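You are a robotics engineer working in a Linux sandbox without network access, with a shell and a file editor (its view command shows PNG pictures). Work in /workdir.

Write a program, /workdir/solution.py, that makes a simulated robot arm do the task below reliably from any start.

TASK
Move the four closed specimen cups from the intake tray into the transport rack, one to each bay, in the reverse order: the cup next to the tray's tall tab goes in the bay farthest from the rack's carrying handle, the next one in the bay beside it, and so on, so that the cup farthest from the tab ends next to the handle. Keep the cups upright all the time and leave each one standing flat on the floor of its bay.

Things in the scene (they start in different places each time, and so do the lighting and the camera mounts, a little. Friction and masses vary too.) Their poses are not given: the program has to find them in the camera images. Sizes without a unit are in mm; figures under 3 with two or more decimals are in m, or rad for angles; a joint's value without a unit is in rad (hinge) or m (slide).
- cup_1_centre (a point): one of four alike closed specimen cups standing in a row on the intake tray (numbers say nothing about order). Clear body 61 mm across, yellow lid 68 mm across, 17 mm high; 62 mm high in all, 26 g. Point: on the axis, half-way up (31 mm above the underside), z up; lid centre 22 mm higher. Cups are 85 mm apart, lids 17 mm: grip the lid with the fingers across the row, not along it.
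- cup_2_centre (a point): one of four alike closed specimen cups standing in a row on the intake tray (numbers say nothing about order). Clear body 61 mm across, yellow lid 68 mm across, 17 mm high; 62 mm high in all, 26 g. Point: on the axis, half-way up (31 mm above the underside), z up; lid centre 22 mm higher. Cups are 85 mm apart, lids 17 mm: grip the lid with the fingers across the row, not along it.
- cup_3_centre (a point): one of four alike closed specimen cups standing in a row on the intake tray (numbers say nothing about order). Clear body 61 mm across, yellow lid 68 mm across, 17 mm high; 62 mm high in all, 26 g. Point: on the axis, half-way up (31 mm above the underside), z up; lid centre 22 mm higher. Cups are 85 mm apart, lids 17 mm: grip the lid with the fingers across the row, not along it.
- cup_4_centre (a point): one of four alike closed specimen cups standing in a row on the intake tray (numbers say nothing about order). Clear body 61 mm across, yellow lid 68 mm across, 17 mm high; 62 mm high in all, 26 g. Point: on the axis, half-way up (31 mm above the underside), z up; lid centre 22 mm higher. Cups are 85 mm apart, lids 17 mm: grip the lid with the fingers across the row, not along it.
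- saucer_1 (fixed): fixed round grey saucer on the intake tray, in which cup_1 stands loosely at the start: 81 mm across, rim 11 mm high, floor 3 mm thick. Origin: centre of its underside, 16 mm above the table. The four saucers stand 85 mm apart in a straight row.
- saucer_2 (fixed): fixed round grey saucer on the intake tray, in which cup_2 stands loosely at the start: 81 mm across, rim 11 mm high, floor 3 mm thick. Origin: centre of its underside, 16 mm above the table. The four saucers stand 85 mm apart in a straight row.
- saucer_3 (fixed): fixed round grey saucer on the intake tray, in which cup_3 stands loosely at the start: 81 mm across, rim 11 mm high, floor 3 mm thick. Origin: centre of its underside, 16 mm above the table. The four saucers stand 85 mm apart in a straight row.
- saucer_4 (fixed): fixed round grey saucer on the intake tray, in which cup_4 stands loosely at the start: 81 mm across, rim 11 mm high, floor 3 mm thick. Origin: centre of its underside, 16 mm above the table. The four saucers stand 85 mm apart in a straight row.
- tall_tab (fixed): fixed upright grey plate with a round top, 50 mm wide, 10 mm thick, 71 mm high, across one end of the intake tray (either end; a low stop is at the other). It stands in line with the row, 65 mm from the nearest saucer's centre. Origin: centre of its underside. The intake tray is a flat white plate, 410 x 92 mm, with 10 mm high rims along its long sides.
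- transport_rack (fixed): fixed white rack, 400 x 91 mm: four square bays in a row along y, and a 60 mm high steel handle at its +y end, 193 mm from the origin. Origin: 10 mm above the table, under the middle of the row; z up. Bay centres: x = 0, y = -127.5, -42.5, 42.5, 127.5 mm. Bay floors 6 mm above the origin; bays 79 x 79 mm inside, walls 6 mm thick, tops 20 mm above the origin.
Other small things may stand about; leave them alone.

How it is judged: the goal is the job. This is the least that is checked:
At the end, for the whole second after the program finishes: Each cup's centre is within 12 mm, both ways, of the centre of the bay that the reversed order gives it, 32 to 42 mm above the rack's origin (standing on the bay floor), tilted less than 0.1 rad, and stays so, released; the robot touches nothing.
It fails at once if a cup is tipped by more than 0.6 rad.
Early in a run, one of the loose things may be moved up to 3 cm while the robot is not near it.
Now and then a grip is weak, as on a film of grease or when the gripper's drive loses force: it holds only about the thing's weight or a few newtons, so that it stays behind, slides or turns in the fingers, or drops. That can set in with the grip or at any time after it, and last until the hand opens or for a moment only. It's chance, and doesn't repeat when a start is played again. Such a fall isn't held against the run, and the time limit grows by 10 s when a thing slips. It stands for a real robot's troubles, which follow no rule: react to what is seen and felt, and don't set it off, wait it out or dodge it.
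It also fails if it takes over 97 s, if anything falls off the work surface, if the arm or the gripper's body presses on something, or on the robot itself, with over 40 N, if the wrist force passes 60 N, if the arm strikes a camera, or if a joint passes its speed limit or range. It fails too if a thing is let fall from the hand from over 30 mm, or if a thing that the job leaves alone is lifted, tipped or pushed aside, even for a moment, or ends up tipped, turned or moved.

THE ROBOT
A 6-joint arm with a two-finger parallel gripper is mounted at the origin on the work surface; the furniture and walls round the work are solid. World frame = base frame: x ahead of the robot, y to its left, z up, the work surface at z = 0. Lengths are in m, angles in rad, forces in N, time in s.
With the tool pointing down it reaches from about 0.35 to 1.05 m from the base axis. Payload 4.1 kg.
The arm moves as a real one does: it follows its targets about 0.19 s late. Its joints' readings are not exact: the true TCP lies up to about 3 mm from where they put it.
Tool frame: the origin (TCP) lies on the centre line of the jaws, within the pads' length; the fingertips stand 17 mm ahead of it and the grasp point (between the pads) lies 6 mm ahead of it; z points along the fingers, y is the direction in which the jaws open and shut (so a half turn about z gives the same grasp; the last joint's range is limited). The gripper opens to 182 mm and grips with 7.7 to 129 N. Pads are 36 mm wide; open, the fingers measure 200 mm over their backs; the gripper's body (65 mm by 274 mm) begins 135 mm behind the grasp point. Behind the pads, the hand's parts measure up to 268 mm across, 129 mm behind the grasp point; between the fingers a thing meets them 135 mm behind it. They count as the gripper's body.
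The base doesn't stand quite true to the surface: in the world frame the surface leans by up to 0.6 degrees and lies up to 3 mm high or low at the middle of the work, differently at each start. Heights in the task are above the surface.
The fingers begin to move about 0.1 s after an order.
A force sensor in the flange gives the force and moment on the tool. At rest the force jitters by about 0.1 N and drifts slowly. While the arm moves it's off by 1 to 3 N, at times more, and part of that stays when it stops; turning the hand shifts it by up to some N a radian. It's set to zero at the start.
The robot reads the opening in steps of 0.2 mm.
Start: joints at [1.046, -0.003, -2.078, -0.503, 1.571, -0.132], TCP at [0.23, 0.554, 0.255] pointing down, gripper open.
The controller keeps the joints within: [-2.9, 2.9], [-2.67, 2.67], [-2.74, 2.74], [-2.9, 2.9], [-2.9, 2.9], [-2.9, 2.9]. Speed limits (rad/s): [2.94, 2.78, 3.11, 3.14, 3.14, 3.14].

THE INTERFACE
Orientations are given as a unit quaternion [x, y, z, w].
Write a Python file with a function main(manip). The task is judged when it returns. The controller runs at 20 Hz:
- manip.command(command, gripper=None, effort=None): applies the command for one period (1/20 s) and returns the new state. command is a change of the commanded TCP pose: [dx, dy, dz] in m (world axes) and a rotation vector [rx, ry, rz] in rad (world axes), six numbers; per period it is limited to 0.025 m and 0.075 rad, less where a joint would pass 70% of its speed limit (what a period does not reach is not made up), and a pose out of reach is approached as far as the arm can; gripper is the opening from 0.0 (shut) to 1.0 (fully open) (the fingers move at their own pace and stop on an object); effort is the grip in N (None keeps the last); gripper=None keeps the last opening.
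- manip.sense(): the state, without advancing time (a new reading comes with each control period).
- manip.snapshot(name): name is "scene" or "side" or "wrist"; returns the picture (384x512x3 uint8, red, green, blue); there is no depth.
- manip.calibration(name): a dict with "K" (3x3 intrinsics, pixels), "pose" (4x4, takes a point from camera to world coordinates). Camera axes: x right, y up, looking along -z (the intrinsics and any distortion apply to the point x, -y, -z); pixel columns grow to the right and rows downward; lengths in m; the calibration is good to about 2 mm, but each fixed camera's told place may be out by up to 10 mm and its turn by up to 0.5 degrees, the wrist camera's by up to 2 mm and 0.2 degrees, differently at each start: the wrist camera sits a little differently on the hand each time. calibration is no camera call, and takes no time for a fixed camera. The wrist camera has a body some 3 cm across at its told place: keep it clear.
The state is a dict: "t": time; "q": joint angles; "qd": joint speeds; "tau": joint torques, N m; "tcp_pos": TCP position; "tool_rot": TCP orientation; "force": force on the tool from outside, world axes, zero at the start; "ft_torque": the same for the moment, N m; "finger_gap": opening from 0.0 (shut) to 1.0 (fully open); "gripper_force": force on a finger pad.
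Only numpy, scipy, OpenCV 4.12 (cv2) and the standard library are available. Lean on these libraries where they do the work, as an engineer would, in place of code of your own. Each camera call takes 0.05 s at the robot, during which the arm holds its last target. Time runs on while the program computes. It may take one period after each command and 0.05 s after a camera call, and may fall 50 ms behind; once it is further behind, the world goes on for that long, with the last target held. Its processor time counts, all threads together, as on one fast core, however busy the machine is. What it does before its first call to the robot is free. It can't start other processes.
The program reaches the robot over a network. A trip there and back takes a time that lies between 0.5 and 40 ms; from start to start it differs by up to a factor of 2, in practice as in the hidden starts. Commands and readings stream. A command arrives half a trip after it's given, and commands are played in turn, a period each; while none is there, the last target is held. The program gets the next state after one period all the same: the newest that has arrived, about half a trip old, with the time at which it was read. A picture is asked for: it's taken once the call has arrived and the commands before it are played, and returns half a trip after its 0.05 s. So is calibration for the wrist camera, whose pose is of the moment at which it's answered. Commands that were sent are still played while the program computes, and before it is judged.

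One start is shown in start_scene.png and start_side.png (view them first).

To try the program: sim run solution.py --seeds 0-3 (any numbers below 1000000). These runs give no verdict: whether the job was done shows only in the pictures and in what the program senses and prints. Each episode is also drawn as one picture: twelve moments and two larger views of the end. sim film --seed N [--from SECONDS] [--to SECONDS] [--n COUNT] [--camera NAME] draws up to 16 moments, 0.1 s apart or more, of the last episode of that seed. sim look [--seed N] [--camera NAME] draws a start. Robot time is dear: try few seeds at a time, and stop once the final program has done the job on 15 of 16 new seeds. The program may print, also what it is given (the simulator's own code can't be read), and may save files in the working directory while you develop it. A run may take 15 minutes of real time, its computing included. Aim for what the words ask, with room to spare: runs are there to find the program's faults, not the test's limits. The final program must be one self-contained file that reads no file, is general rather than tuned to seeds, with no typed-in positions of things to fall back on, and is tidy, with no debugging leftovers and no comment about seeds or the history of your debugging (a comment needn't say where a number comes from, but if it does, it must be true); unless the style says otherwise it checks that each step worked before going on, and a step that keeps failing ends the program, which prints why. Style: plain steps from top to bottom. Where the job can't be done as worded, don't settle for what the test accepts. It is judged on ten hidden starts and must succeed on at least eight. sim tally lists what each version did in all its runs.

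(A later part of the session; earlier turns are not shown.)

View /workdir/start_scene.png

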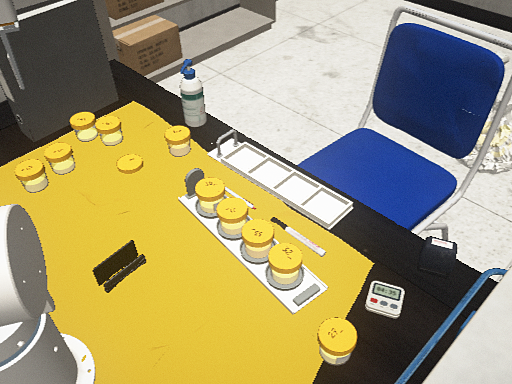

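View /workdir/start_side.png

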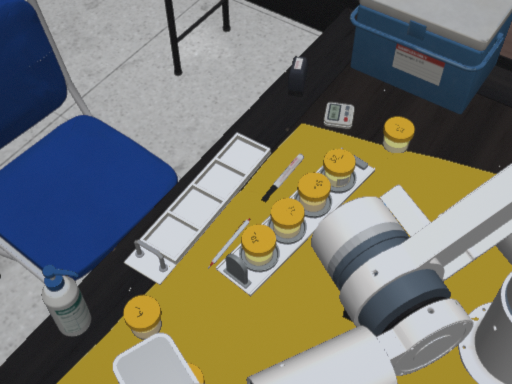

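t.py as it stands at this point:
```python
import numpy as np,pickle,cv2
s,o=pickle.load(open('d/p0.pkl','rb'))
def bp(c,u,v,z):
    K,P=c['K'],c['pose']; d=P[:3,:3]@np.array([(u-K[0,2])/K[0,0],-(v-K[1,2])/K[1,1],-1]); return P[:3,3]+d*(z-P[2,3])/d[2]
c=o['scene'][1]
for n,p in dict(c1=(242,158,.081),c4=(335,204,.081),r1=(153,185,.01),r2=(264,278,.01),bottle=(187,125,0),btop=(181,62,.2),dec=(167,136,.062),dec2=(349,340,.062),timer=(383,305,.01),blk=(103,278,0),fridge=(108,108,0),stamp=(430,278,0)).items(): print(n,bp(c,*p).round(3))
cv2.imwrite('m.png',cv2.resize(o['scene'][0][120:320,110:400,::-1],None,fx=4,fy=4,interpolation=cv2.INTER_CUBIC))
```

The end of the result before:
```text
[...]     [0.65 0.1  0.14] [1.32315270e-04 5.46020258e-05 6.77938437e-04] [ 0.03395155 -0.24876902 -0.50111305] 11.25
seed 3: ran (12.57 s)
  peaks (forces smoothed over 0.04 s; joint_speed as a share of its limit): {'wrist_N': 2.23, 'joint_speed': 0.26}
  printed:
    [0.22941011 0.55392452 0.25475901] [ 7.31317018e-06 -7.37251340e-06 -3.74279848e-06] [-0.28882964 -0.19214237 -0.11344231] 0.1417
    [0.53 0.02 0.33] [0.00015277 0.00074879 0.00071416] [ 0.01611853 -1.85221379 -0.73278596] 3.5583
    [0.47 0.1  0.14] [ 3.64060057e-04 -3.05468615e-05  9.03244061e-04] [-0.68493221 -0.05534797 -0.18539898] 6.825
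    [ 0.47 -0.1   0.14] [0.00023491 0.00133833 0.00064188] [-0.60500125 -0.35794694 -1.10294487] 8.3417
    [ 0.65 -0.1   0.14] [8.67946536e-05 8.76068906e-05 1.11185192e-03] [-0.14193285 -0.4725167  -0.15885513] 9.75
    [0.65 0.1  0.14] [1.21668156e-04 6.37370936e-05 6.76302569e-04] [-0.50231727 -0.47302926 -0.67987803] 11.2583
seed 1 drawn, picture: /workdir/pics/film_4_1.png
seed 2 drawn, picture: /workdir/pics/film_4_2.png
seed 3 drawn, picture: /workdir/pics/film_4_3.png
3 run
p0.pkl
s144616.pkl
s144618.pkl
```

```bash
cd /workdir; cat > t.py <<'E'
import numpy as np,pickle,cv2,glob
rows=[]
for f in sorted(glob.glob('d/s*.pkl')):
    out,log=pickle.load(open(f,'rb'))
    I=[o[1][:,:,::-1] for o in out]
    rows+= [np.hstack([I[2],I[3],I[4]]),np.hstack([I[5],I[6],I[7]])]
cv2.imwrite('m.png',np.vstack(rows))
E
python3 t.py
```

View /workdir/m.png

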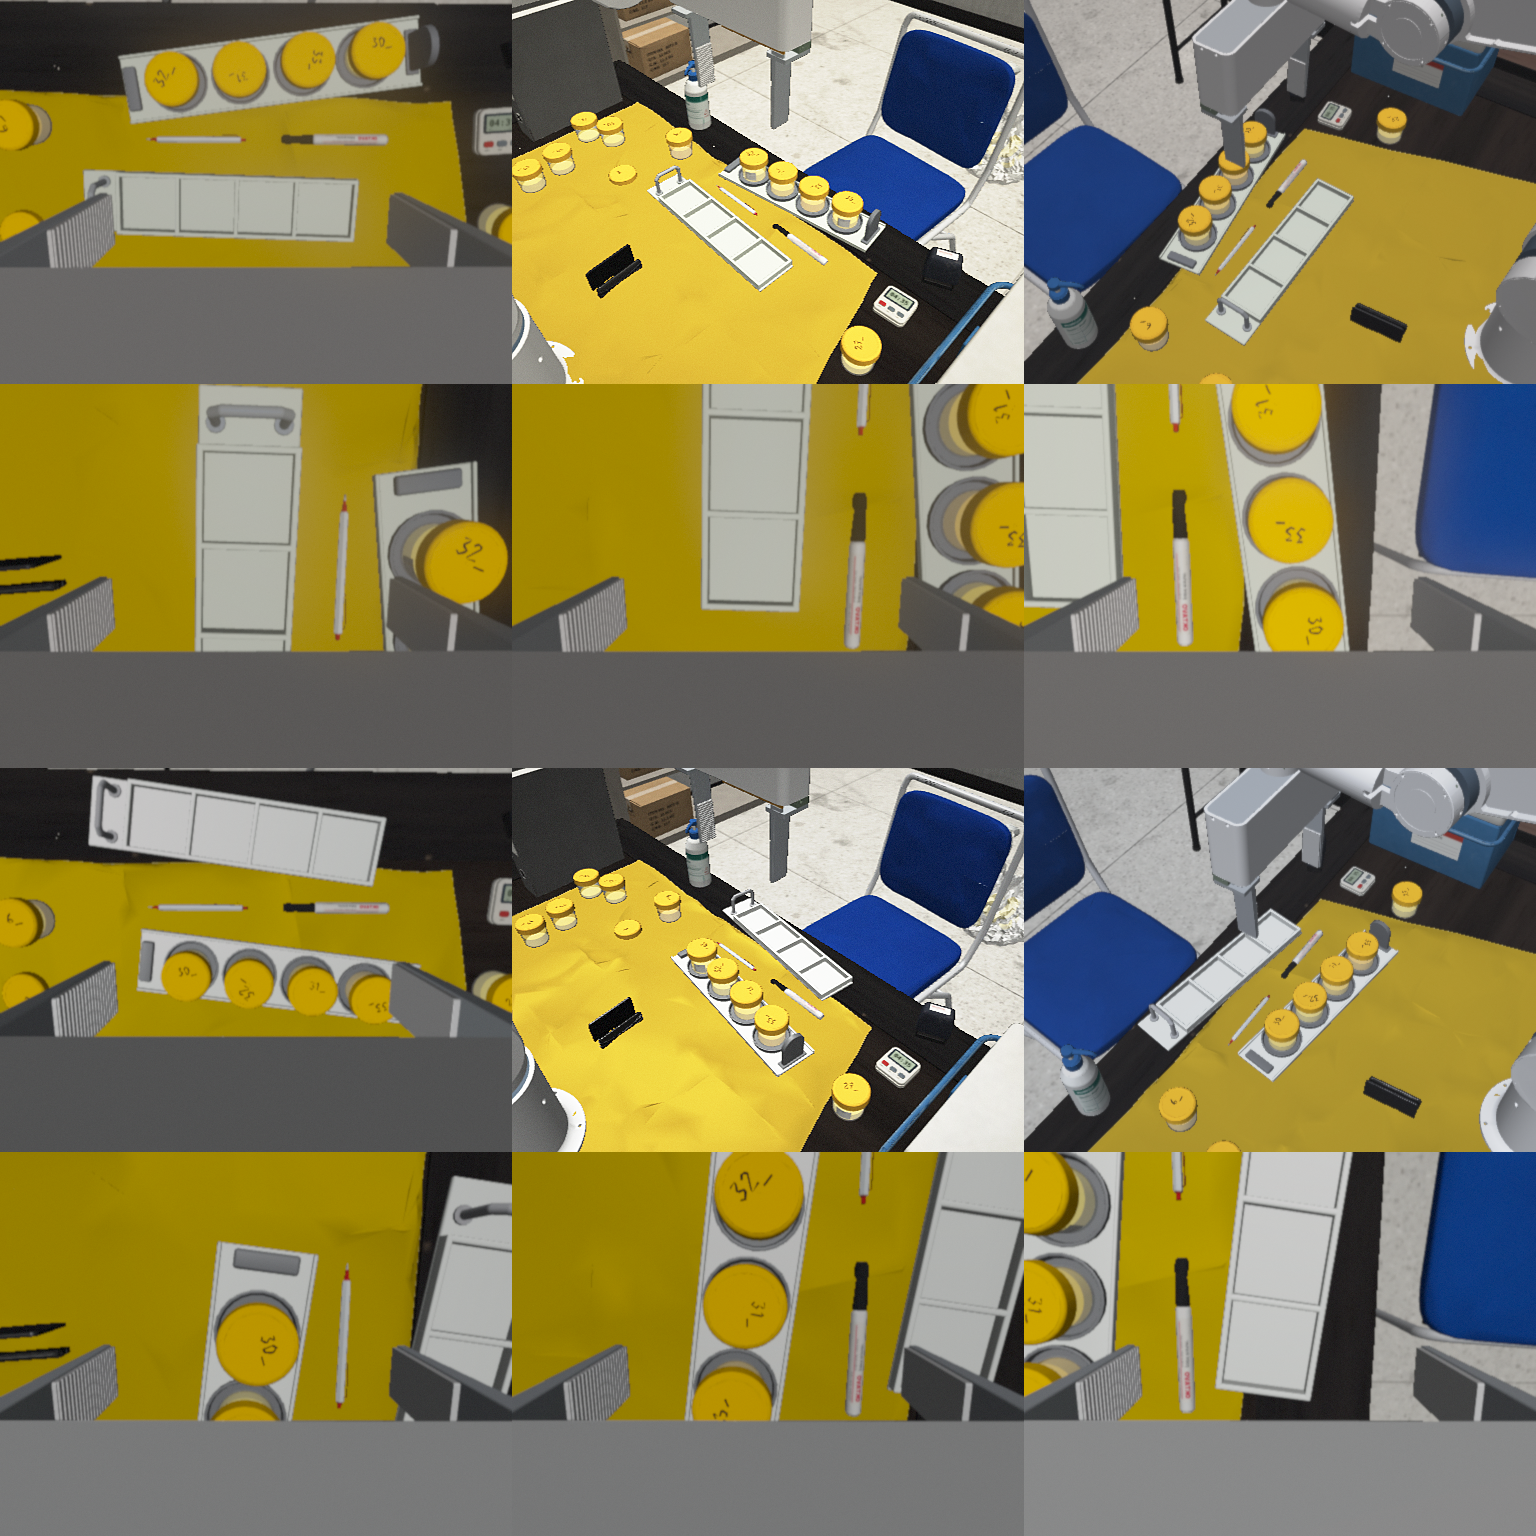

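```bash
cd /workdir; cat > t.py <<'E'
import numpy as np,pickle,cv2,glob
rows=[]
for f in sorted(glob.glob('d/s*.pkl')):
    out,log=pickle.load(open(f,'rb'))
    I=[out[k][1][:270].astype(np.float32) for k in (2,5,7)]
    h=[np.clip(((i[...,1]-i[...,2])/(np.maximum(i[...,0]-i[...,2],1))-0.65)/0.3*255,0,255)*((i[...,0]-i[...,2])>40) for i in I]
    rows+= [np.hstack(h),np.hstack([i[...,2] for i in I])]
    print(I[0][75,165],I[0][110,260],I[0][205,210],I[0][205,260],I[0][60,230])
cv2.imwrite('m.png',np.vstack(rows))
cv2.imwrite('m2.png',np.vstack([cv2.resize(pickle.load(open(f,'rb'))[0][k][1][:270,:,::-1],None,fx=3,fy=3,interpolation=cv2.INTER_CUBIC) for k in (2,6)]))
E
python3 t.py
```

View /workdir/m.png

View /workdir/m2.png

```text
[189. 153.   0.] [162. 137.  22.] [178. 181. 171.] [179. 180. 170.] [196. 160.   7.]
[196. 196. 195.] [160. 136.   0.] [104.  79.   0.] [195. 157.   0.] [194. 194. 193.]
[ WARN:0@0.040] global loadsave.cpp:1063 imwrite_ Unsupported depth image for selected encoder is fallbacked to CV_8U.
```

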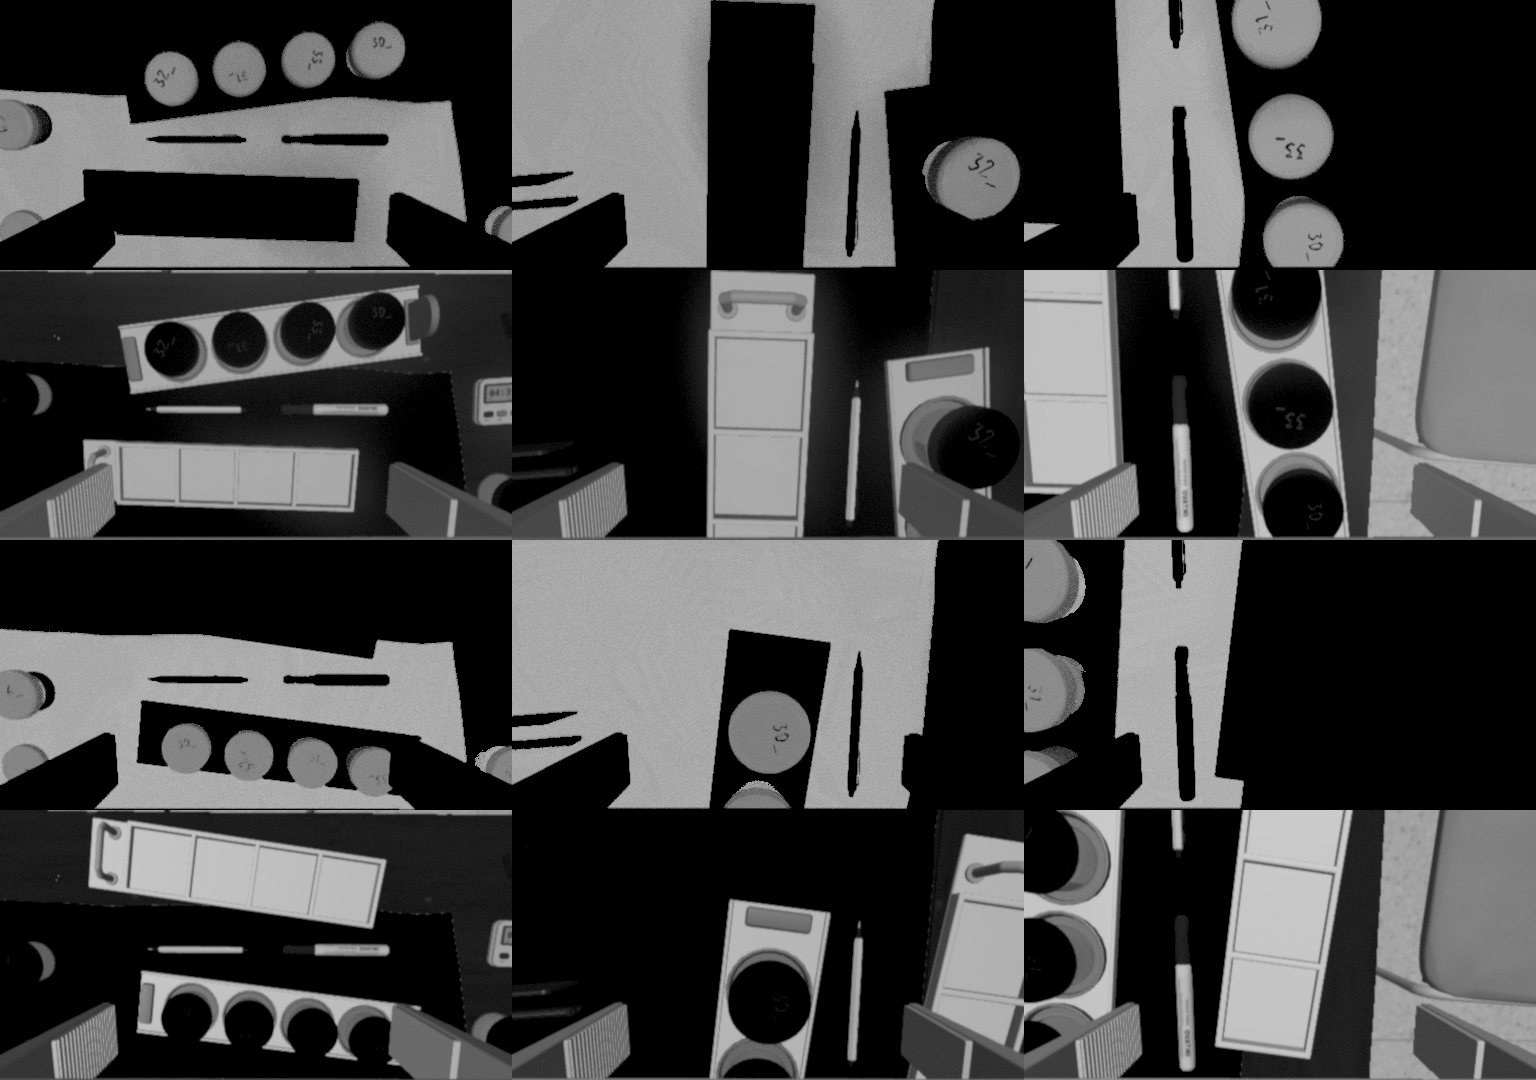

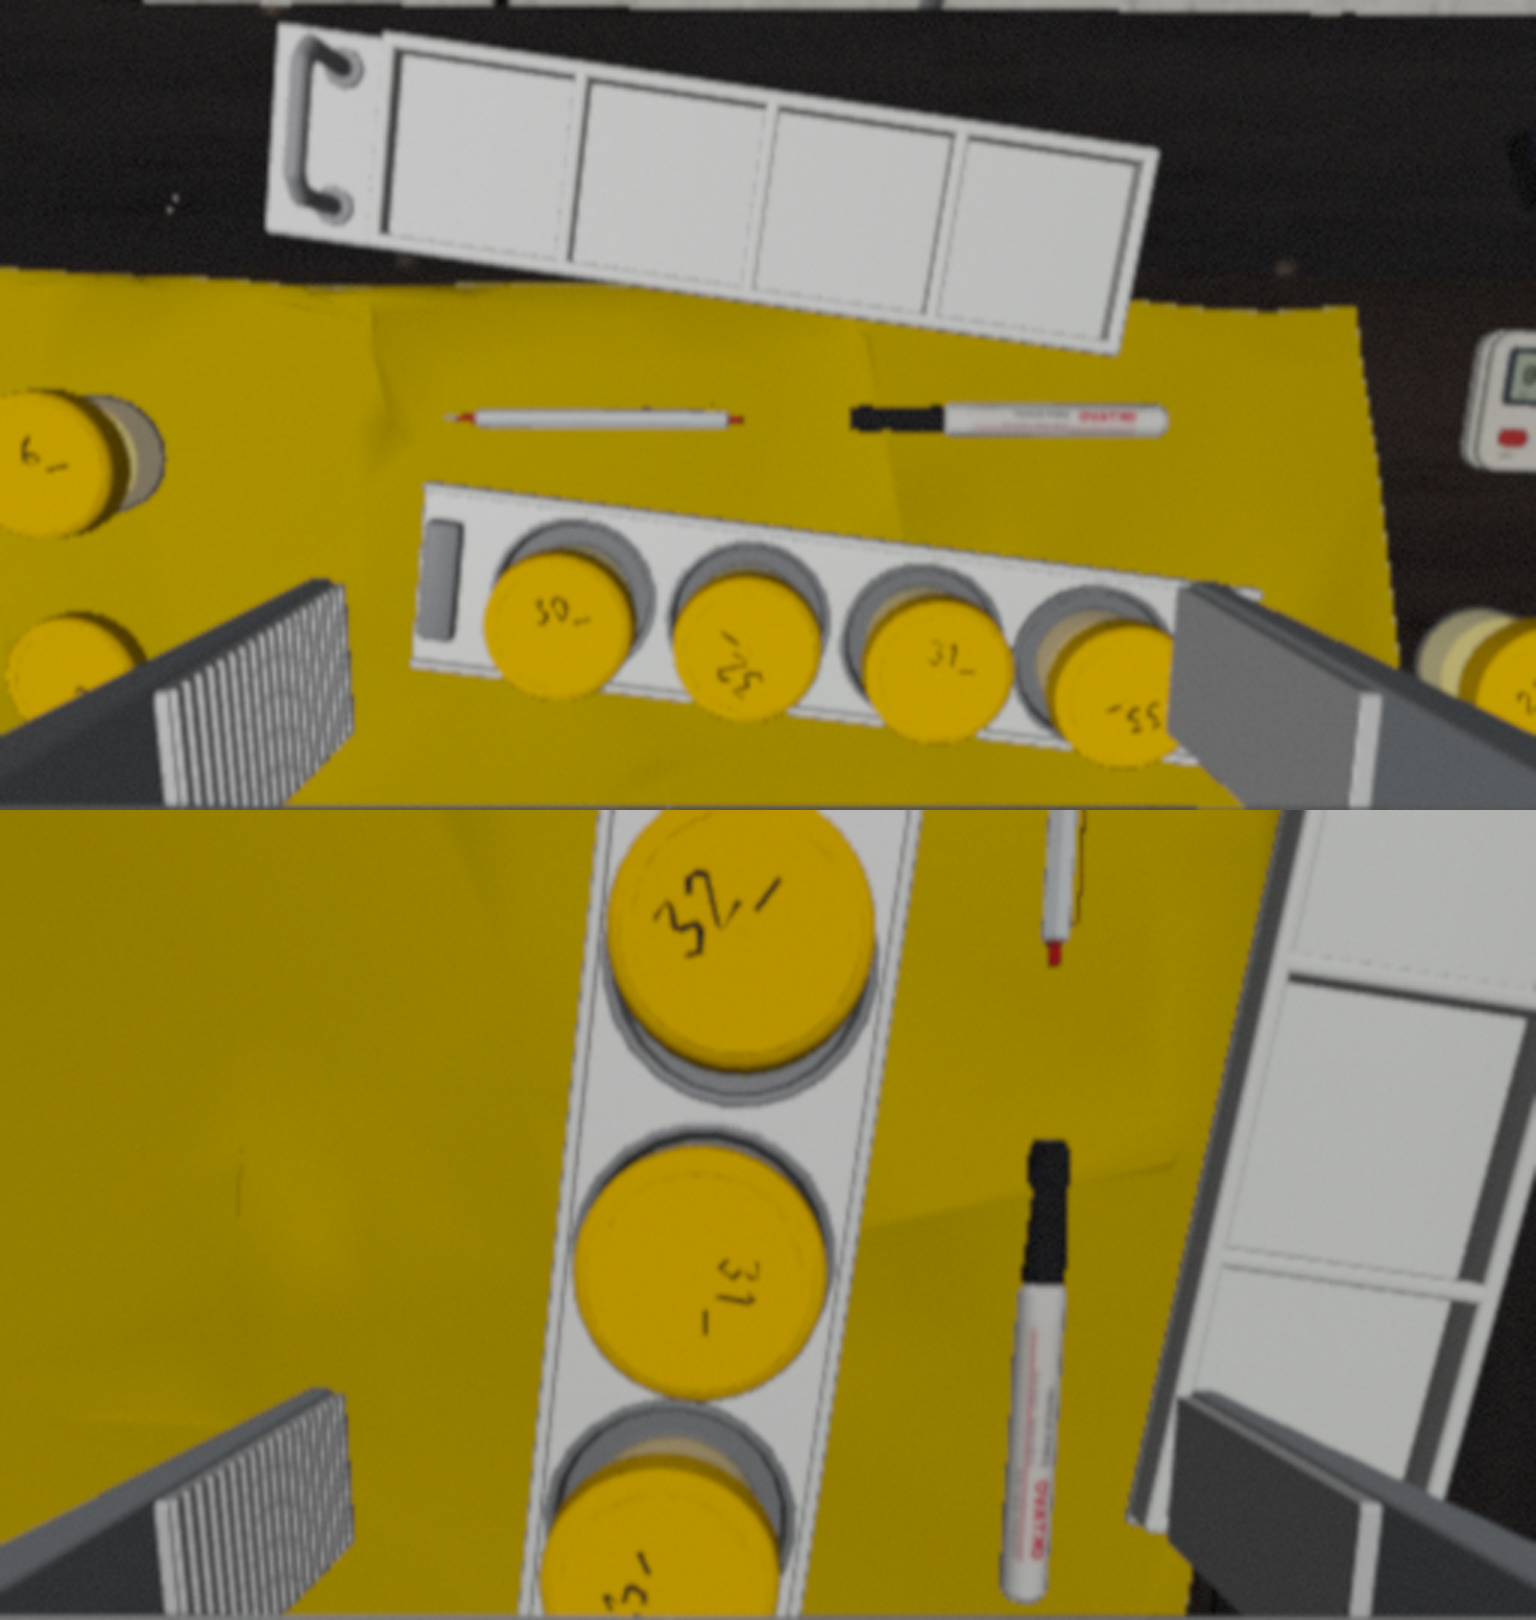

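```bash
cd /workdir; cat > vis.py <<'E'
import cv2, numpy as np
from scipy.optimize import least_squares
from scipy.ndimage import map_coordinates
class View:
    def __init__(self, image, cal):
        self.rgb = image.astype(np.float32)
        self.eye = cal["pose"][:3, 3]
        self.P = cal["K"] @ np.diag([1, -1, -1]) @ np.linalg.inv(cal["pose"])[:3]
    def pixel(self, p):
        h = p @ self.P[:, :3].T + self.P[:, 3]
        return h[..., :2] / h[..., 2:]
    def plan(self,ch,z,x0,y0,n,m,res):
        H=self.P@np.array([[res,0,x0],[0,res,y0],[0,0,z],[0,0,1]])
        return cv2.warpPerspective(ch,H,(n,m),flags=cv2.INTER_LINEAR|cv2.WARP_INVERSE_MAP)
E
cat > t.py <<'E'
import pickle,glob
from vis import *
R=[]
for f in sorted(glob.glob('d/s*.pkl')):
    out,log=pickle.load(open(f,'rb'))
    r=[]
    for k in (2,3,4,5,6,7,8):
        v=View(out[k][1],out[k][2]); r.append(v.plan(v.rgb,.03,.38,-.27,380,580,.001))
    R.append(np.hstack([r[0],r[1],r[2],np.maximum(r[3],r[4]) ,np.maximum(r[5],r[6])]))
    print(np.array([l['t'] for l in log[:8]]))
cv2.imwrite('m.png',np.vstack(R)[...,::-1].astype(np.uint8))
E
python3 t.py
```

View /workdir/m.png

```text
[0.2083 0.2583 0.3083 0.3583 0.4083 0.4583 0.5083 0.5583]
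[0.2  0.25 0.3  0.35 0.4  0.45 0.5  0.55]
```

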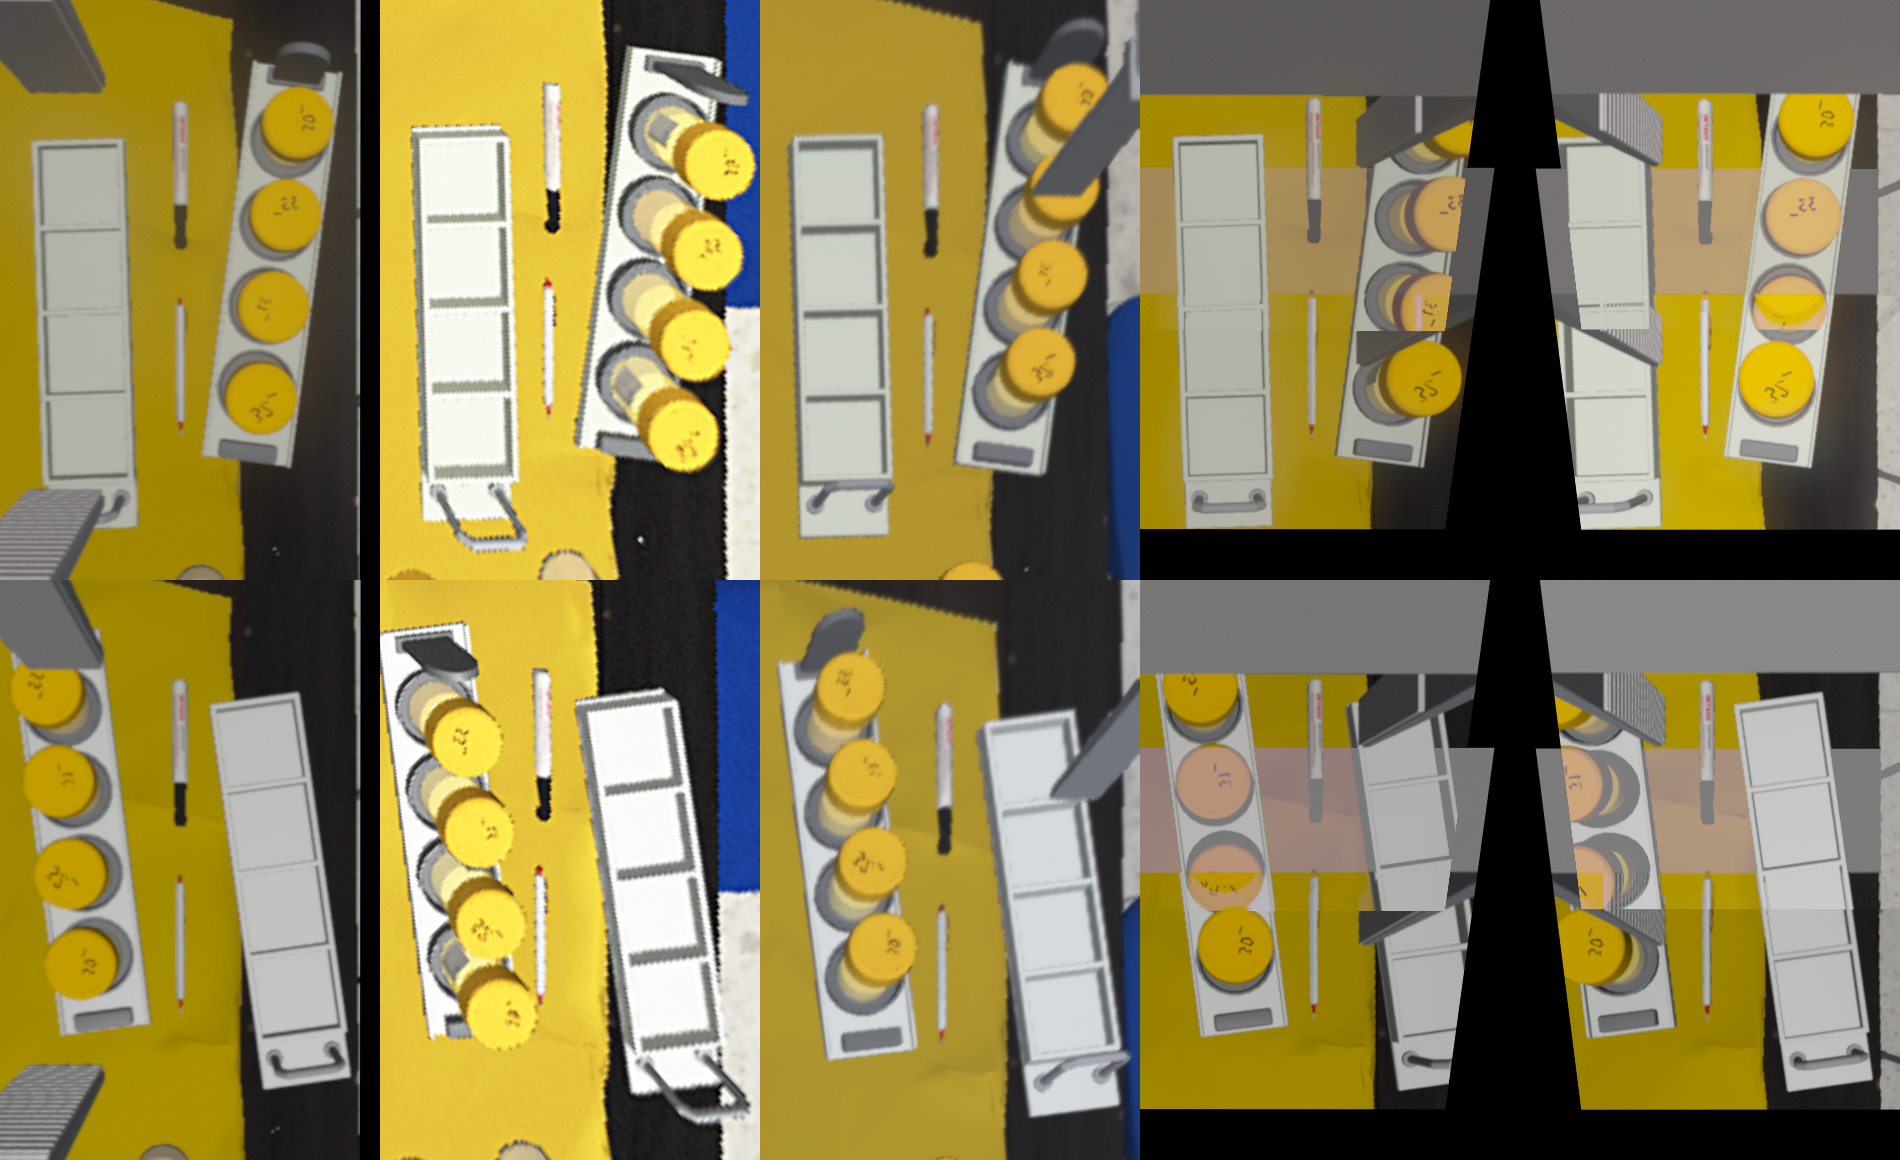

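```bash
cd /workdir; cat > solution.py <<'E'
"""Move four specimen cups from the intake tray to the transport rack, in reverse order."""
import cv2
import numpy as np
from scipy.ndimage import gaussian_filter1d, map_coordinates, maximum_filter
from scipy.optimize import least_squares
from scipy.spatial.transform import Rotation

# Sizes of the things, in m. Heights are above the table.
PITCH = 0.085
ROW = (np.arange(4) - 1.5) * PITCH      # saucers and bays along their rows
CUP_HEIGHT = 0.062
LID_RADIUS = 0.034
LID_TOP_RADIUS = 0.0335                 # where the lid's rounded edge turns dark
SAUCER_FLOOR = 0.019
TAB_ALONG = ROW[-1] + 0.065
TAB_TOP = 0.087
BAY_FLOOR = 0.016
WALL_TOP = 0.030
BAY_HALF = 0.0395
RACK_HALF_WIDTH = 0.0455
RACK_LENGTH = 0.400
RACK_FAR_END = -0.173                   # the end without the handle
HANDLE_ALONG = 0.193

# The robot and how it is used.
PERIOD = 0.05
MAX_OPENING = 0.182
FINGERTIP = 0.017                       # ahead of the TCP
HAND_ROW = 264                          # the hand hides the wrist picture below this row
APPROACH_OPENING = 0.098
GRIP_FORCE = 15.0
GRIP_DEPTH = 0.034                      # fingertips below the top of the lid
SURVEY = np.array([0.53, 0.02, 0.45])   # TCP place from which the whole bench is seen
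HOVER = 0.135                           # TCP height at which the fingers clear everything
CARRY = 0.045                           # height of a carried cup's underside
CARRY_OVER = 0.100                      # the same when there is no way round the others
TRIES = 4


class Failure(Exception):
    """A step failed for good."""


def heading(angle):
    return np.array([np.cos(angle), np.sin(angle)])


def to_world(frame, points):
    """Points (along, across, up) in a frame (x, y, z, angle), in world coordinates."""
    return Rotation.from_euler("z", frame[3]).apply(points) + frame[:3]


def hand_yaw(angle):
    """Of the two like grasps across a row, the one that keeps the last joint in range."""
    return (angle + np.pi / 4) % np.pi - np.pi / 4


# ---------------------------------------------------------------- vision

class View:
    """A picture with its camera geometry."""

    def __init__(self, image, calibration, rows=None):
        rgb = image[:rows].astype(np.float32)
        self.white = rgb.min(axis=2)
        self.yellow = rgb[..., 0] - rgb[..., 2]
        self.eye = calibration["pose"][:3, 3]
        self.matrix = calibration["K"] @ np.diag([1, -1, -1]) @ np.linalg.inv(calibration["pose"])[:3]

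    def pixels(self, points):
        h = points @ self.matrix[:, :3].T + self.matrix[:, 3]
        return h[..., :2] / h[..., 2:]

    def sample(self, channel, points):
        """Values of a channel at world points; NaN outside the picture."""
        uv = self.pixels(points)
        return map_coordinates(channel, [uv[..., 1], uv[..., 0]], order=1, cval=np.nan)

    def slide(self, points, z):
        """Move points along their lines of sight to height z."""
        rays = points - self.eye
        return self.eye + rays * ((z - self.eye[2]) / rays[..., 2])[..., None]

    def plan(self, channel, frame, count, step):
        """Top view of a square about a frame's origin; columns run along the frame."""
        c, s = step * heading(frame[3])
        corner = to_world(frame, np.array([-1, -1, 0]) * step * (count - 1) / 2)
        plane = np.array([[c, -s, corner[0]], [s, c, corner[1]], [0, 0, corner[2]], [0, 0, 1]])
        return cv2.warpPerspective(channel, self.matrix @ plane, (count, count),
                                   flags=cv2.INTER_LINEAR | cv2.WARP_INVERSE_MAP)


def plan_point(frame, count, step, row, column):
    return to_world(frame, np.array([column - (count - 1) / 2, row - (count - 1) / 2, 0]) * step)


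def find_lids(view, centre, reach):
    """Rough centres of lids near a point: discs more yellow than their surround, best first."""
    step = 0.002
    count = int(2 * (reach + 0.045) / step)
    frame = np.r_[centre, 0]
    plan = cv2.GaussianBlur(view.plan(view.yellow, frame, count, step), (0, 0), 0.7)
    score = np.zeros_like(plan)
    angles = np.linspace(0, 2 * np.pi, 24, endpoint=False)
    padded = np.pad(plan, 20)
    for angle in angles:
        inner, outer = (padded[20 + j:20 + j + count, 20 + i:20 + i + count]
                        for i, j in np.rint(np.outer([0.028, 0.038], heading(angle)) / step).astype(int))
        score += np.clip((inner - outer) / (0.1 * inner + 1), 0, 1) * (inner > 60) / len(angles)
    score = cv2.GaussianBlur(score, (0, 0), 1.5)
    peaks = np.argwhere((score == maximum_filter(score, 21)) & (score > 0.62))
    peaks = sorted(peaks, key=lambda p: -score[tuple(p)])
    return [plan_point(frame, count, step, *p) for p in peaks]


def lid_edge(view, centre):
    """Points on the edge of a lid's top: on each spoke, the first fall in yellowness."""
    step = 0.0004
    angles = np.linspace(0, 2 * np.pi, 72, endpoint=False)
    spokes = np.c_[heading(angles).T, 0 * angles]
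    radii = np.arange(0.026, 0.042, step)
    profiles = view.sample(view.yellow, centre + spokes[:, None] * radii[:, None])
    level = np.nanmedian(profiles[:, :5])
    slopes = -gaussian_filter1d(profiles, 1.2, axis=1, order=1, mode="nearest") / step
    points = []
    for spoke, profile, slope in zip(spokes, profiles, slopes):
        peaks = 1 + np.flatnonzero((slope[1:-1] >= slope[:-2]) & (slope[1:-1] > slope[2:])
                                   & (slope[1:-1] > 25 * level))
        if len(peaks) and abs(profile[0] / level - 1) < 0.12:
            a, b, c = slope[peaks[0] - 1:peaks[0] + 2]
            points.append(centre + spoke * (radii[peaks[0]] + step * (a - c) / (2 * (a - 2 * b + c))))
    return np.reshape(points, (-1, 3))


def fit_lid(view, guess):
    """Centre of the top of a level lid, its height taken from its size; None if none fits."""
    centre = np.array(guess)
    for _ in range(2):
        edge = lid_edge(view, centre)
        if len(edge) < 18:
            return None
        fit = least_squares(
            lambda c: np.linalg.norm(view.slide(edge, c[2]) - c, axis=1) - LID_TOP_RADIUS,
            centre, loss="cauchy", f_scale=0.0004)
        centre = fit.x
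    return centre if np.sum(np.abs(fit.fun) < 0.001) >= 18 else None


def find_row(lids):
    """The four lids that stand in a straight row at the saucers' pitch, or None."""
    lids = np.reshape(lids, (-1, 3))
    best, least = None, 0.035
    for i, first in enumerate(lids):
        for last in lids[:i]:
            along = (last - first) / np.linalg.norm(last - first)
            places = (first + last) / 2 + np.outer(ROW, along)
            gaps = np.linalg.norm(places[:, None] - lids, axis=2)
            if gaps.min(axis=1).max() < least:
                best, least = lids[gaps.argmin(axis=1)], gaps.min(axis=1).max()
    return best


def row_frame(cups):
    """Frame in the middle of a row of cups, pointing from the first to the last."""
    along = ROW @ cups
    return np.r_[cups.mean(axis=0)[:2], 0, np.arctan2(along[1], along[0])]


def tab_evidence(views, tray):
    """How much of the tall tab's upper part looks grey, were it at the frame's forward end."""
    plate = np.array([[TAB_ALONG, across, up] for across in np.linspace(-0.012, 0.012, 5)
                      for up in np.linspace(TAB_TOP - 0.030, TAB_TOP - 0.006, 5)])
    shares = []
    for view in views:
        points = to_world(tray, plate)
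        white, yellow = view.sample(view.white, points), view.sample(view.yellow, points)
        shares.append(np.mean((np.abs(yellow) < 25) & (white > 42) & (white < 140)))
    return np.mean(shares)


def find_rack(view, centre):
    """Rough frame of the rack, pointing at its handle: a white bar of its size, or None."""
    step, count = 0.004, 190
    length, width = round(RACK_LENGTH / step) | 1, round(2 * RACK_HALF_WIDTH / step) | 1
    level = np.percentile(view.white, 97)
    white = np.clip((view.white / level - 0.3) / 0.4, 0, 1)
    best, frame = 0.6, None
    for angle in np.radians(np.arange(0, 180, 2)):
        search = np.r_[centre[:2], WALL_TOP, angle]
        plan = view.plan(white, search, count, step)
        inside = cv2.boxFilter(plan, -1, (length, width), normalize=False)
        around = cv2.boxFilter(plan, -1, (length + 4, width + 4), normalize=False) - inside
        score = inside / (length * width) - around / (4 * (length + width + 4))
        _, top, _, (column, row) = cv2.minMaxLoc(score)
        if top > best:
            best, frame = top, np.r_[plan_point(search, count, step, row, column), angle]
    if frame is None:
        return None
    patch = np.array([[along, across, 0] for along in np.linspace(0.158, 0.182, 13)
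                      for across in np.linspace(-0.030, 0.030, 21)])
    ends = [frame, frame + [0, 0, 0, np.pi]]
    frame = min(ends, key=lambda end: np.nanmean(view.sample(view.white, to_world(end, patch))))
    return np.r_[to_world(frame, [-RACK_LENGTH / 2 - RACK_FAR_END, 0, -WALL_TOP]), frame[3]]


def rack_edges(view, rack):
    """Edges of the wall tops that show against something darker.

    Returns their places and normals in the rack's frame, and where they were seen."""
    marks = []
    for along in np.linspace(-0.165, 0.165, 34):
        marks += [(along, side * RACK_HALF_WIDTH, 0, side) for side in (-1, 1)]
    eye_along = (view.eye[:2] - rack[:2]) @ heading(rack[3])
    for across in np.linspace(-0.030, 0.030, 9):
        marks.append((RACK_FAR_END, across, -1, 0))
        for bay in ROW:
            marks += [(bay + side * BAY_HALF, across, -side, 0) for side in (-1, 1)
                      if side * (bay + side * BAY_HALF - eye_along) > 0.05]
    marks = np.array(marks)
    places = np.c_[marks[:, :2], np.full(len(marks), WALL_TOP)]
    normals = np.c_[marks[:, 2:], np.zeros(len(marks))]
    step = 0.0003
    offsets = np.arange(-0.009, 0.009, step)
    lines = to_world(rack, (places[:, None] + normals[:, None] * offsets[:, None]).reshape(-1, 3))
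    lines = lines.reshape(len(marks), -1, 3)
    profiles = view.sample(view.white, lines)
    slopes = -gaussian_filter1d(profiles, 1.5, axis=1, order=1, mode="nearest") / step
    seen = slopes.max(axis=1) > 80 * profiles.max(axis=1)
    return places[seen], normals[seen], lines[seen, slopes[seen].argmax(axis=1)]


def fit_rack(views, rack):
    """The rack's frame fitted to the edges of its walls; None if they don't fit."""
    def misfit(frame):
        turn = Rotation.from_euler("z", frame[3])
        return np.concatenate([
            np.sum((view.slide(seen, frame[2] + WALL_TOP) - to_world(frame, places)) * turn.apply(normals), axis=1)
            for view, (places, normals, seen) in zip(views, edges)])

    for _ in range(2):
        edges = [rack_edges(view, rack) for view in views]
        if min(len(places) for places, _, _ in edges) < 20:
            return None
        fit = least_squares(misfit, rack, loss="soft_l1", f_scale=0.0005)
        rack = fit.x
    crosswise = np.concatenate([normals[:, 0] != 0 for _, normals, _ in edges])
    good = np.abs(fit.fun) < 0.0015
    return rack if good[crosswise].sum() >= 18 and good[~crosswise].sum() >= 40 else None


# ---------------------------------------------------------------- motion

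class Arm:
    """The arm with its tool pointing down; keeps track of the commanded pose."""

    def __init__(self, manip):
        self.manip = manip
        self.state = manip.sense()
        self.target = np.array(self.state["tcp_pos"])
        self.turn = Rotation.from_quat(self.state["tool_rot"])

    @property
    def position(self):
        return np.array(self.state["tcp_pos"])

    @property
    def opening(self):
        return self.state["finger_gap"] * MAX_OPENING

    def step(self, shift=(0, 0, 0), turn=(0, 0, 0), **fingers):
        self.state = self.manip.command(np.r_[shift, turn], **fingers)
        self.target = self.target + shift
        self.turn = Rotation.from_rotvec(turn) * self.turn

    def move(self, goal, yaw=None, speed=0.4, stop=lambda: False):
        """Move in a straight line with a soft start and end; False if stopped on the way."""
        shift, turn = np.asarray(goal) - self.target, np.zeros(3)
        if yaw is not None:
            turn = (Rotation.from_euler("xz", [np.pi, yaw]) * self.turn.inv()).as_rotvec()
        distance = np.linalg.norm(shift)
        duration = max(np.pi / 2 * distance / speed, np.pi / 2 * np.linalg.norm(turn) / 1.3,
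                       2.2 * np.sqrt(distance))
        progress = (1 - np.cos(np.linspace(0, np.pi, int(duration / PERIOD) + 2))) / 2
        for share in np.diff(progress):
            self.step(shift * share, turn * share)
            if stop():
                return False
        return True

    def settle(self):
        """Wait until the arm has caught up with its target."""
        for count in range(20):
            self.step()
            if count >= 3 and np.abs(self.state["qd"]).max() < 0.008:
                break

    def fingers(self, opening):
        self.step(gripper=opening / MAX_OPENING, effort=GRIP_FORCE)

    def wait_for_fingers(self):
        openings = []
        for _ in range(40):
            self.step()
            openings.append(self.opening)
            if len(openings) > 5 and np.ptp(openings[-3:]) < 0.0005:
                break

    def lower_until_touch(self, lowest):
        """Creep down until the force rises, then take the load off; True if it was felt."""
        forces = []
        for _ in range(3):
            self.step()
            forces.append(self.state["force"][2])
        lag = self.target[2] - self.position[2]
        waited = 0
        while waited < 6:
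            drop = min(0.0008, self.target[2] - lowest)
            waited += drop < 1e-6
            self.step((0, 0, -drop))
            if self.state["force"][2] - np.mean(forces) > 3.0:
                self.step((0, 0, self.position[2] + lag - self.target[2]))
                return True
        return False

    def look(self, camera="wrist"):
        image = self.manip.snapshot(camera)
        return View(image, self.manip.calibration(camera), HAND_ROW if camera == "wrist" else None)


def low_route(start, goal, yaw, obstacles):
    """Shortest way with one corner on which cup and fingers pass tall things, or None.

    Obstacles are upright cylinders (x, y, radius)."""
    middle = (start + goal) / 2
    grid = np.arange(-0.18, 0.181, 0.015)
    corners = middle + np.reshape(np.meshgrid(grid, grid), (2, -1)).T
    corners = np.vstack([middle, corners])
    lengths = np.linalg.norm(corners - start, axis=1) + np.linalg.norm(corners - goal, axis=1)
    along, across = heading(yaw), heading(yaw + np.pi / 2)
    parts = [(np.zeros(2), LID_RADIUS)] + [(0.012 * i * along + 0.039 * j * across, 0.010)
                                           for i in (-1, 1) for j in (-1, 1)]
    clear = np.ones(len(corners), bool)
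    for end in (start, goal):
        legs = (corners - end)[:, None]
        for offset, radius in parts:
            towards = obstacles[:, :2] - end - offset
            share = np.clip(np.sum(towards * legs, axis=2) / (np.sum(legs ** 2, axis=2) + 1e-12), 0, 1)
            nearest = np.linalg.norm(towards - share[..., None] * legs, axis=2)
            needed = np.minimum(obstacles[:, 2] + radius + 0.014, np.linalg.norm(towards, axis=1) - 0.001)
            clear &= np.all(nearest >= needed, axis=1)
    if clear[0]:
        return [goal]
    if not clear.any():
        return None
    return [corners[clear][lengths[clear].argmin()], goal]


# ---------------------------------------------------------------- the steps of the job

def survey(arm):
    """Find the cups (the one next to the tab first), the tray, the rack and other lids."""
    for shift in ([0, 0, 0], [0.03, -0.04, 0.06], [0, 0.04, 0.10]):
        arm.move(SURVEY + shift, 0.0)
        arm.settle()
        view = arm.look()
        lids = find_lids(view, np.r_[arm.target[:2], SAUCER_FLOOR + CUP_HEIGHT], 0.40)
        cups, rack = find_row(lids), find_rack(view, arm.target)
        if cups is None or rack is None:
            continue
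        views = [view, arm.look("scene"), arm.look("side")]
        first, last = (tab_evidence(views, row_frame(row)) for row in (cups[::-1], cups))
        print("tab", first, last) #D
        if abs(first - last) > 0.25:
            cups = cups if first > last else cups[::-1]
            others = [lid for lid in lids if np.linalg.norm(cups - lid, axis=1).min() > 0.01]
            return cups.copy(), row_frame(cups), rack, others
    raise Failure("could not make out the row of cups, its tab and the rack")


def measure_rack(arm, rack):
    """Measure the rack from close by, with the hand turned as it will be for placing."""
    yaw = hand_yaw(rack[3])
    for height in (HOVER + 0.01, HOVER + 0.05):
        views = []
        for along in (ROW[2], ROW[0]):
            arm.move(np.r_[rack[:2] + along * heading(yaw), height], yaw)
            arm.settle()
            views.append(arm.look())
        fitted = fit_rack(views, rack)
        if fitted is not None:
            return fitted
    raise Failure("the rack's walls do not fit the pictures")


def look_at_cup(arm, expected, yaw):
    """Hover over a cup and return the centre of its lid's top, or None if it isn't there."""
    arm.move(np.r_[expected[:2], HOVER], yaw)
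    arm.settle()
    view = arm.look()
    lids = [lid for lid in find_lids(view, expected, 0.04) if np.linalg.norm(lid - expected) < 0.04]
    return fit_lid(view, lids[0]) if lids else None


def holding(arm):
    return abs(arm.opening - 2 * LID_RADIUS) < 0.010


def lid_in_hand(arm, expected):
    """Where the held lid's top is seen, relative to the TCP; None if it isn't seen."""
    lid = fit_lid(arm.look(), arm.position + expected)
    return None if lid is None else lid - arm.position


def let_go(arm):
    arm.fingers(APPROACH_OPENING)
    arm.wait_for_fingers()
    arm.move(np.r_[arm.target[:2], HOVER])


def transfer(arm, lid, yaw, bay, bay_yaw, obstacles):
    in_hand = np.array([0, 0, GRIP_DEPTH - FINGERTIP])
    arm.move(np.r_[lid[:2], HOVER])
    arm.move(lid - in_hand, speed=0.2)
    arm.settle()
    arm.fingers(0)
    arm.wait_for_fingers()
    print("grip", arm.opening, lid_in_hand(arm, in_hand)) #D
    if not holding(arm):
        return let_go(arm)
    route = low_route(lid[:2], bay[:2], yaw, obstacles)
    print("route", route) #D
    height = (CARRY if route else CARRY_OVER) + CUP_HEIGHT - in_hand[2] + bay[2] - BAY_FLOOR
    arm.move(np.r_[lid[:2], height], speed=0.15)
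    arm.settle()
    print("lifted", arm.opening, lid_in_hand(arm, in_hand)) #D
    for point in route or [bay[:2]]:
        if not arm.move(np.r_[point, height], bay_yaw, speed=0.25, stop=lambda: not holding(arm)):
            print("lost", arm.state['t'])
            return let_go(arm)
        arm.settle()
    seen = lid_in_hand(arm, in_hand)
    print("over", arm.opening, seen) #D
    goal = bay + [0, 0, CUP_HEIGHT] - np.r_[seen[:2], in_hand[2]]
    arm.move(goal + [0, 0, 0.007], speed=0.1)
    arm.settle()
    print("touch", arm.lower_until_touch(goal[2] - 0.007), arm.position - goal) #D
    let_go(arm)


def main(manip):
    np.set_printoptions(precision=4, suppress=True) #D
    arm = Arm(manip)
    try:
        cups, tray, rack, others = survey(arm)
        print(cups, tray, rack) #D
        arm.fingers(APPROACH_OPENING)
        rack = measure_rack(arm, rack)
        print(rack) #D
        bays = to_world(rack, [[along, 0, BAY_FLOOR] for along in ROW])
        fixed = [np.r_[to_world(tray, [-TAB_ALONG, a, 0])[:2], 0.008] for a in (-0.02, 0, 0.02)]
        fixed += [np.r_[to_world(rack, [HANDLE_ALONG, a, 0])[:2], 0.008] for a in (-0.03, -0.01, 0.01, 0.03)]
        for index, bay in enumerate(bays):
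            lid = look_at_cup(arm, cups[index], hand_yaw(tray[3]))
            print(index, arm.state['t'], "lid", lid, lid - cups[index]) #D
            obstacles = np.array(fixed + [np.r_[c[:2], LID_RADIUS] for c in list(np.delete(cups, index, 0)) + others])
            transfer(arm, lid, hand_yaw(tray[3]), bay, hand_yaw(rack[3]), obstacles)
            cups[index] = bay + [0, 0, CUP_HEIGHT]
            lid = look_at_cup(arm, cups[index], hand_yaw(rack[3]))
            print("placed", None if lid is None else lid - cups[index]) #D
    except Failure as failure:
        print("Stopped:", failure)
E
cat > rec.py <<'E'

_main = main
def main(manip):
    import pickle, hashlib, traceback
    log, pics = [], []
    class M:
        def command(s, *a, **k):
            r = manip.command(*a, **k); log.append((a, k, r)); return r
        def sense(s): return manip.sense()
        def snapshot(s, n):
            i = manip.snapshot(n); pics.append([n, i, None, manip.sense()]); return i
        def calibration(s, n):
            c = manip.calibration(n); pics[-1][2] = c; return c
    tag = hashlib.md5(manip.calibration('scene')['pose'].tobytes()).hexdigest()[:5]
    print('tag', tag)
    try: _main(M())
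    except Exception: print(traceback.format_exc())
    pickle.dump((pics, log), open(f'd/r_{tag}.pkl', 'wb'))
E
cat > t.py <<'E'
import pickle,glob,time
from solution import *
np.set_printoptions(precision=4, suppress=True)
for f in sorted(glob.glob('d/s*.pkl')):
    out,log=pickle.load(open(f,'rb'))
    V=[View(o[1],o[2],HAND_ROW if o[0]=='wrist' else None) for o in out]
    t=time.process_time()
    lids=find_lids(V[2],[.53,.02,.081],.4); print(np.array(lids)); print(time.process_time()-t)
    cups=find_row(lids); rack=find_rack(V[2],[.53,.02]); print(rack,time.process_time()-t)
    if cups is not None: print([[tab_evidence([v],row_frame(r)) for v in V[2:5]] for r in (cups,cups[::-1])])
    vs=V[5:7] if rack[0]<.55 else V[7:9]
    t=time.process_time();print(fit_rack(vs,rack),time.process_time()-t)
    for v in V[5:]+V[2:3]:
        t=time.process_time()
        print([(l,fit_lid(v,l)) for l in find_lids(v,np.r_[v.eye[:2],.081],.15)],time.process_time()-t)
    P=np.array([l['tcp_pos'] for l in log]); print(P[55:70,1]); print([np.abs(l['qd']).max().round(3) for l in log[55:70]])
E
python3 t.py
```

```text
[[ 0.67  -0.13   0.081]
 [ 0.636  0.118  0.081]
 [ 0.648  0.036  0.081]
 [ 0.658 -0.048  0.081]]
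0.019909742999999924
[0.4647 0.0413 0.     1.5359] 0.06889030399999996
[[np.float64(1.0), np.float64(0.68), np.float64(1.0)], [np.float64(0.0), np.float64(0.0), np.float64(0.0)]]
[ 0.4624  0.0375 -0.0006  1.5427] 0.012655775000000036
[(array([0.6303, 0.1193, 0.081 ]), array([0.6589, 0.1087, 0.0429])), (array([0.5583, 0.2153, 0.081 ]), None)] 0.024958910000000056
[(array([0.542 , 0.0141, 0.081 ]), None)] 0.012114135000000026
[(array([ 0.6599, -0.051 ,  0.081 ]), array([ 0.6629, -0.055 ,  0.0456])), (array([ 0.6699, -0.129 ,  0.081 ]), array([ 0.6728, -0.139 ,  0.0648])), (array([0.6499, 0.031 , 0.081 ]), array([0.6516, 0.0411, 0.0481]))] 0.03604068599999999
[(array([0.6383, 0.1189, 0.081 ]), array([0.6362, 0.1096, 0.0481]))] 0.01784095299999988
[(array([ 0.669 , -0.1292,  0.081 ]), array([ 0.674 , -0.1395,  0.0552])), (array([ 0.659 , -0.0472,  0.081 ]), array([ 0.6612, -0.0506,  0.0612])), (array([0.637 , 0.1188, 0.081 ]), array([0.6381, 0.1217, 0.0616])), (array([0.647 , 0.0348, 0.081 ]), array([0.6497, 0.0359, 0.0606]))] 0.036915385999999994
[0.0228 0.0217 0.0211 0.0209 0.0208 0.0208 0.0208 0.0208 0.0207 0.0207
 0.0207 0.0207 0.0207 0.0207 0.0207]
[np.float64(0.051), np.float64(0.028), np.float64(0.014), np.float64(0.011), np.float64(0.007), np.float64(0.008), np.float64(0.004), np.float64(0.004), np.float64(0.002), np.float64(0.001), np.float64(0.002), np.float64(0.001), np.float64(0.001), np.float64(0.097), np.float64(0.162)]
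[[ 0.454 -0.06   0.081]
 [ 0.464  0.024  0.081]
 [ 0.474  0.106  0.081]
 [ 0.444 -0.14   0.081]]
0.01591617599999995
[0.6557 0.0094 0.     1.4312] 0.0641343969999999
[[np.float64(0.0), np.float64(0.0), np.float64(0.84)], [np.float64(1.0), np.float64(0.96), np.float64(0.2)]]
[ 0.6611  0.0177 -0.0027  1.4343] 0.015070944999999947
[(array([0.4743, 0.1052, 0.081 ]), array([0.474 , 0.1039, 0.0706]))] 0.011011416000000107
[(array([ 0.456 , -0.0618,  0.081 ]), array([ 0.4546, -0.0641,  0.0676])), (array([0.466 , 0.0182, 0.081 ]), array([0.4655, 0.0279, 0.0508]))] 0.019509001999999942
[] 0.003648808999999975
[(array([0.4823, 0.1088, 0.081 ]), array([0.4673, 0.1032, 0.0645]))] 0.011580484999999863
[(array([ 0.455 , -0.0592,  0.081 ]), array([ 0.4473, -0.0641,  0.06  ])), (array([0.475 , 0.1048, 0.081 ]), array([0.469 , 0.1086, 0.0615])), (array([0.465 , 0.0228, 0.081 ]), array([0.4606, 0.0237, 0.0669])), (array([ 0.443 , -0.1392,  0.081 ]), array([ 0.4354, -0.1512,  0.0592]))] 0.03334304699999979
[0.0223 0.0214 0.021  0.0208 0.0208 0.0208 0.0208 0.0208 0.0207 0.0207
 0.0207 0.0207 0.0207 0.0207 0.0207]
[np.float64(0.043), np.float64(0.022), np.float64(0.016), np.float64(0.008), np.float64(0.007), np.float64(0.004), np.float64(0.005), np.float64(0.003), np.float64(0.002), np.float64(0.001), np.float64(0.001), np.float64(0.001), np.float64(0.002), np.float64(0.142), np.float64(0.165)]
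```

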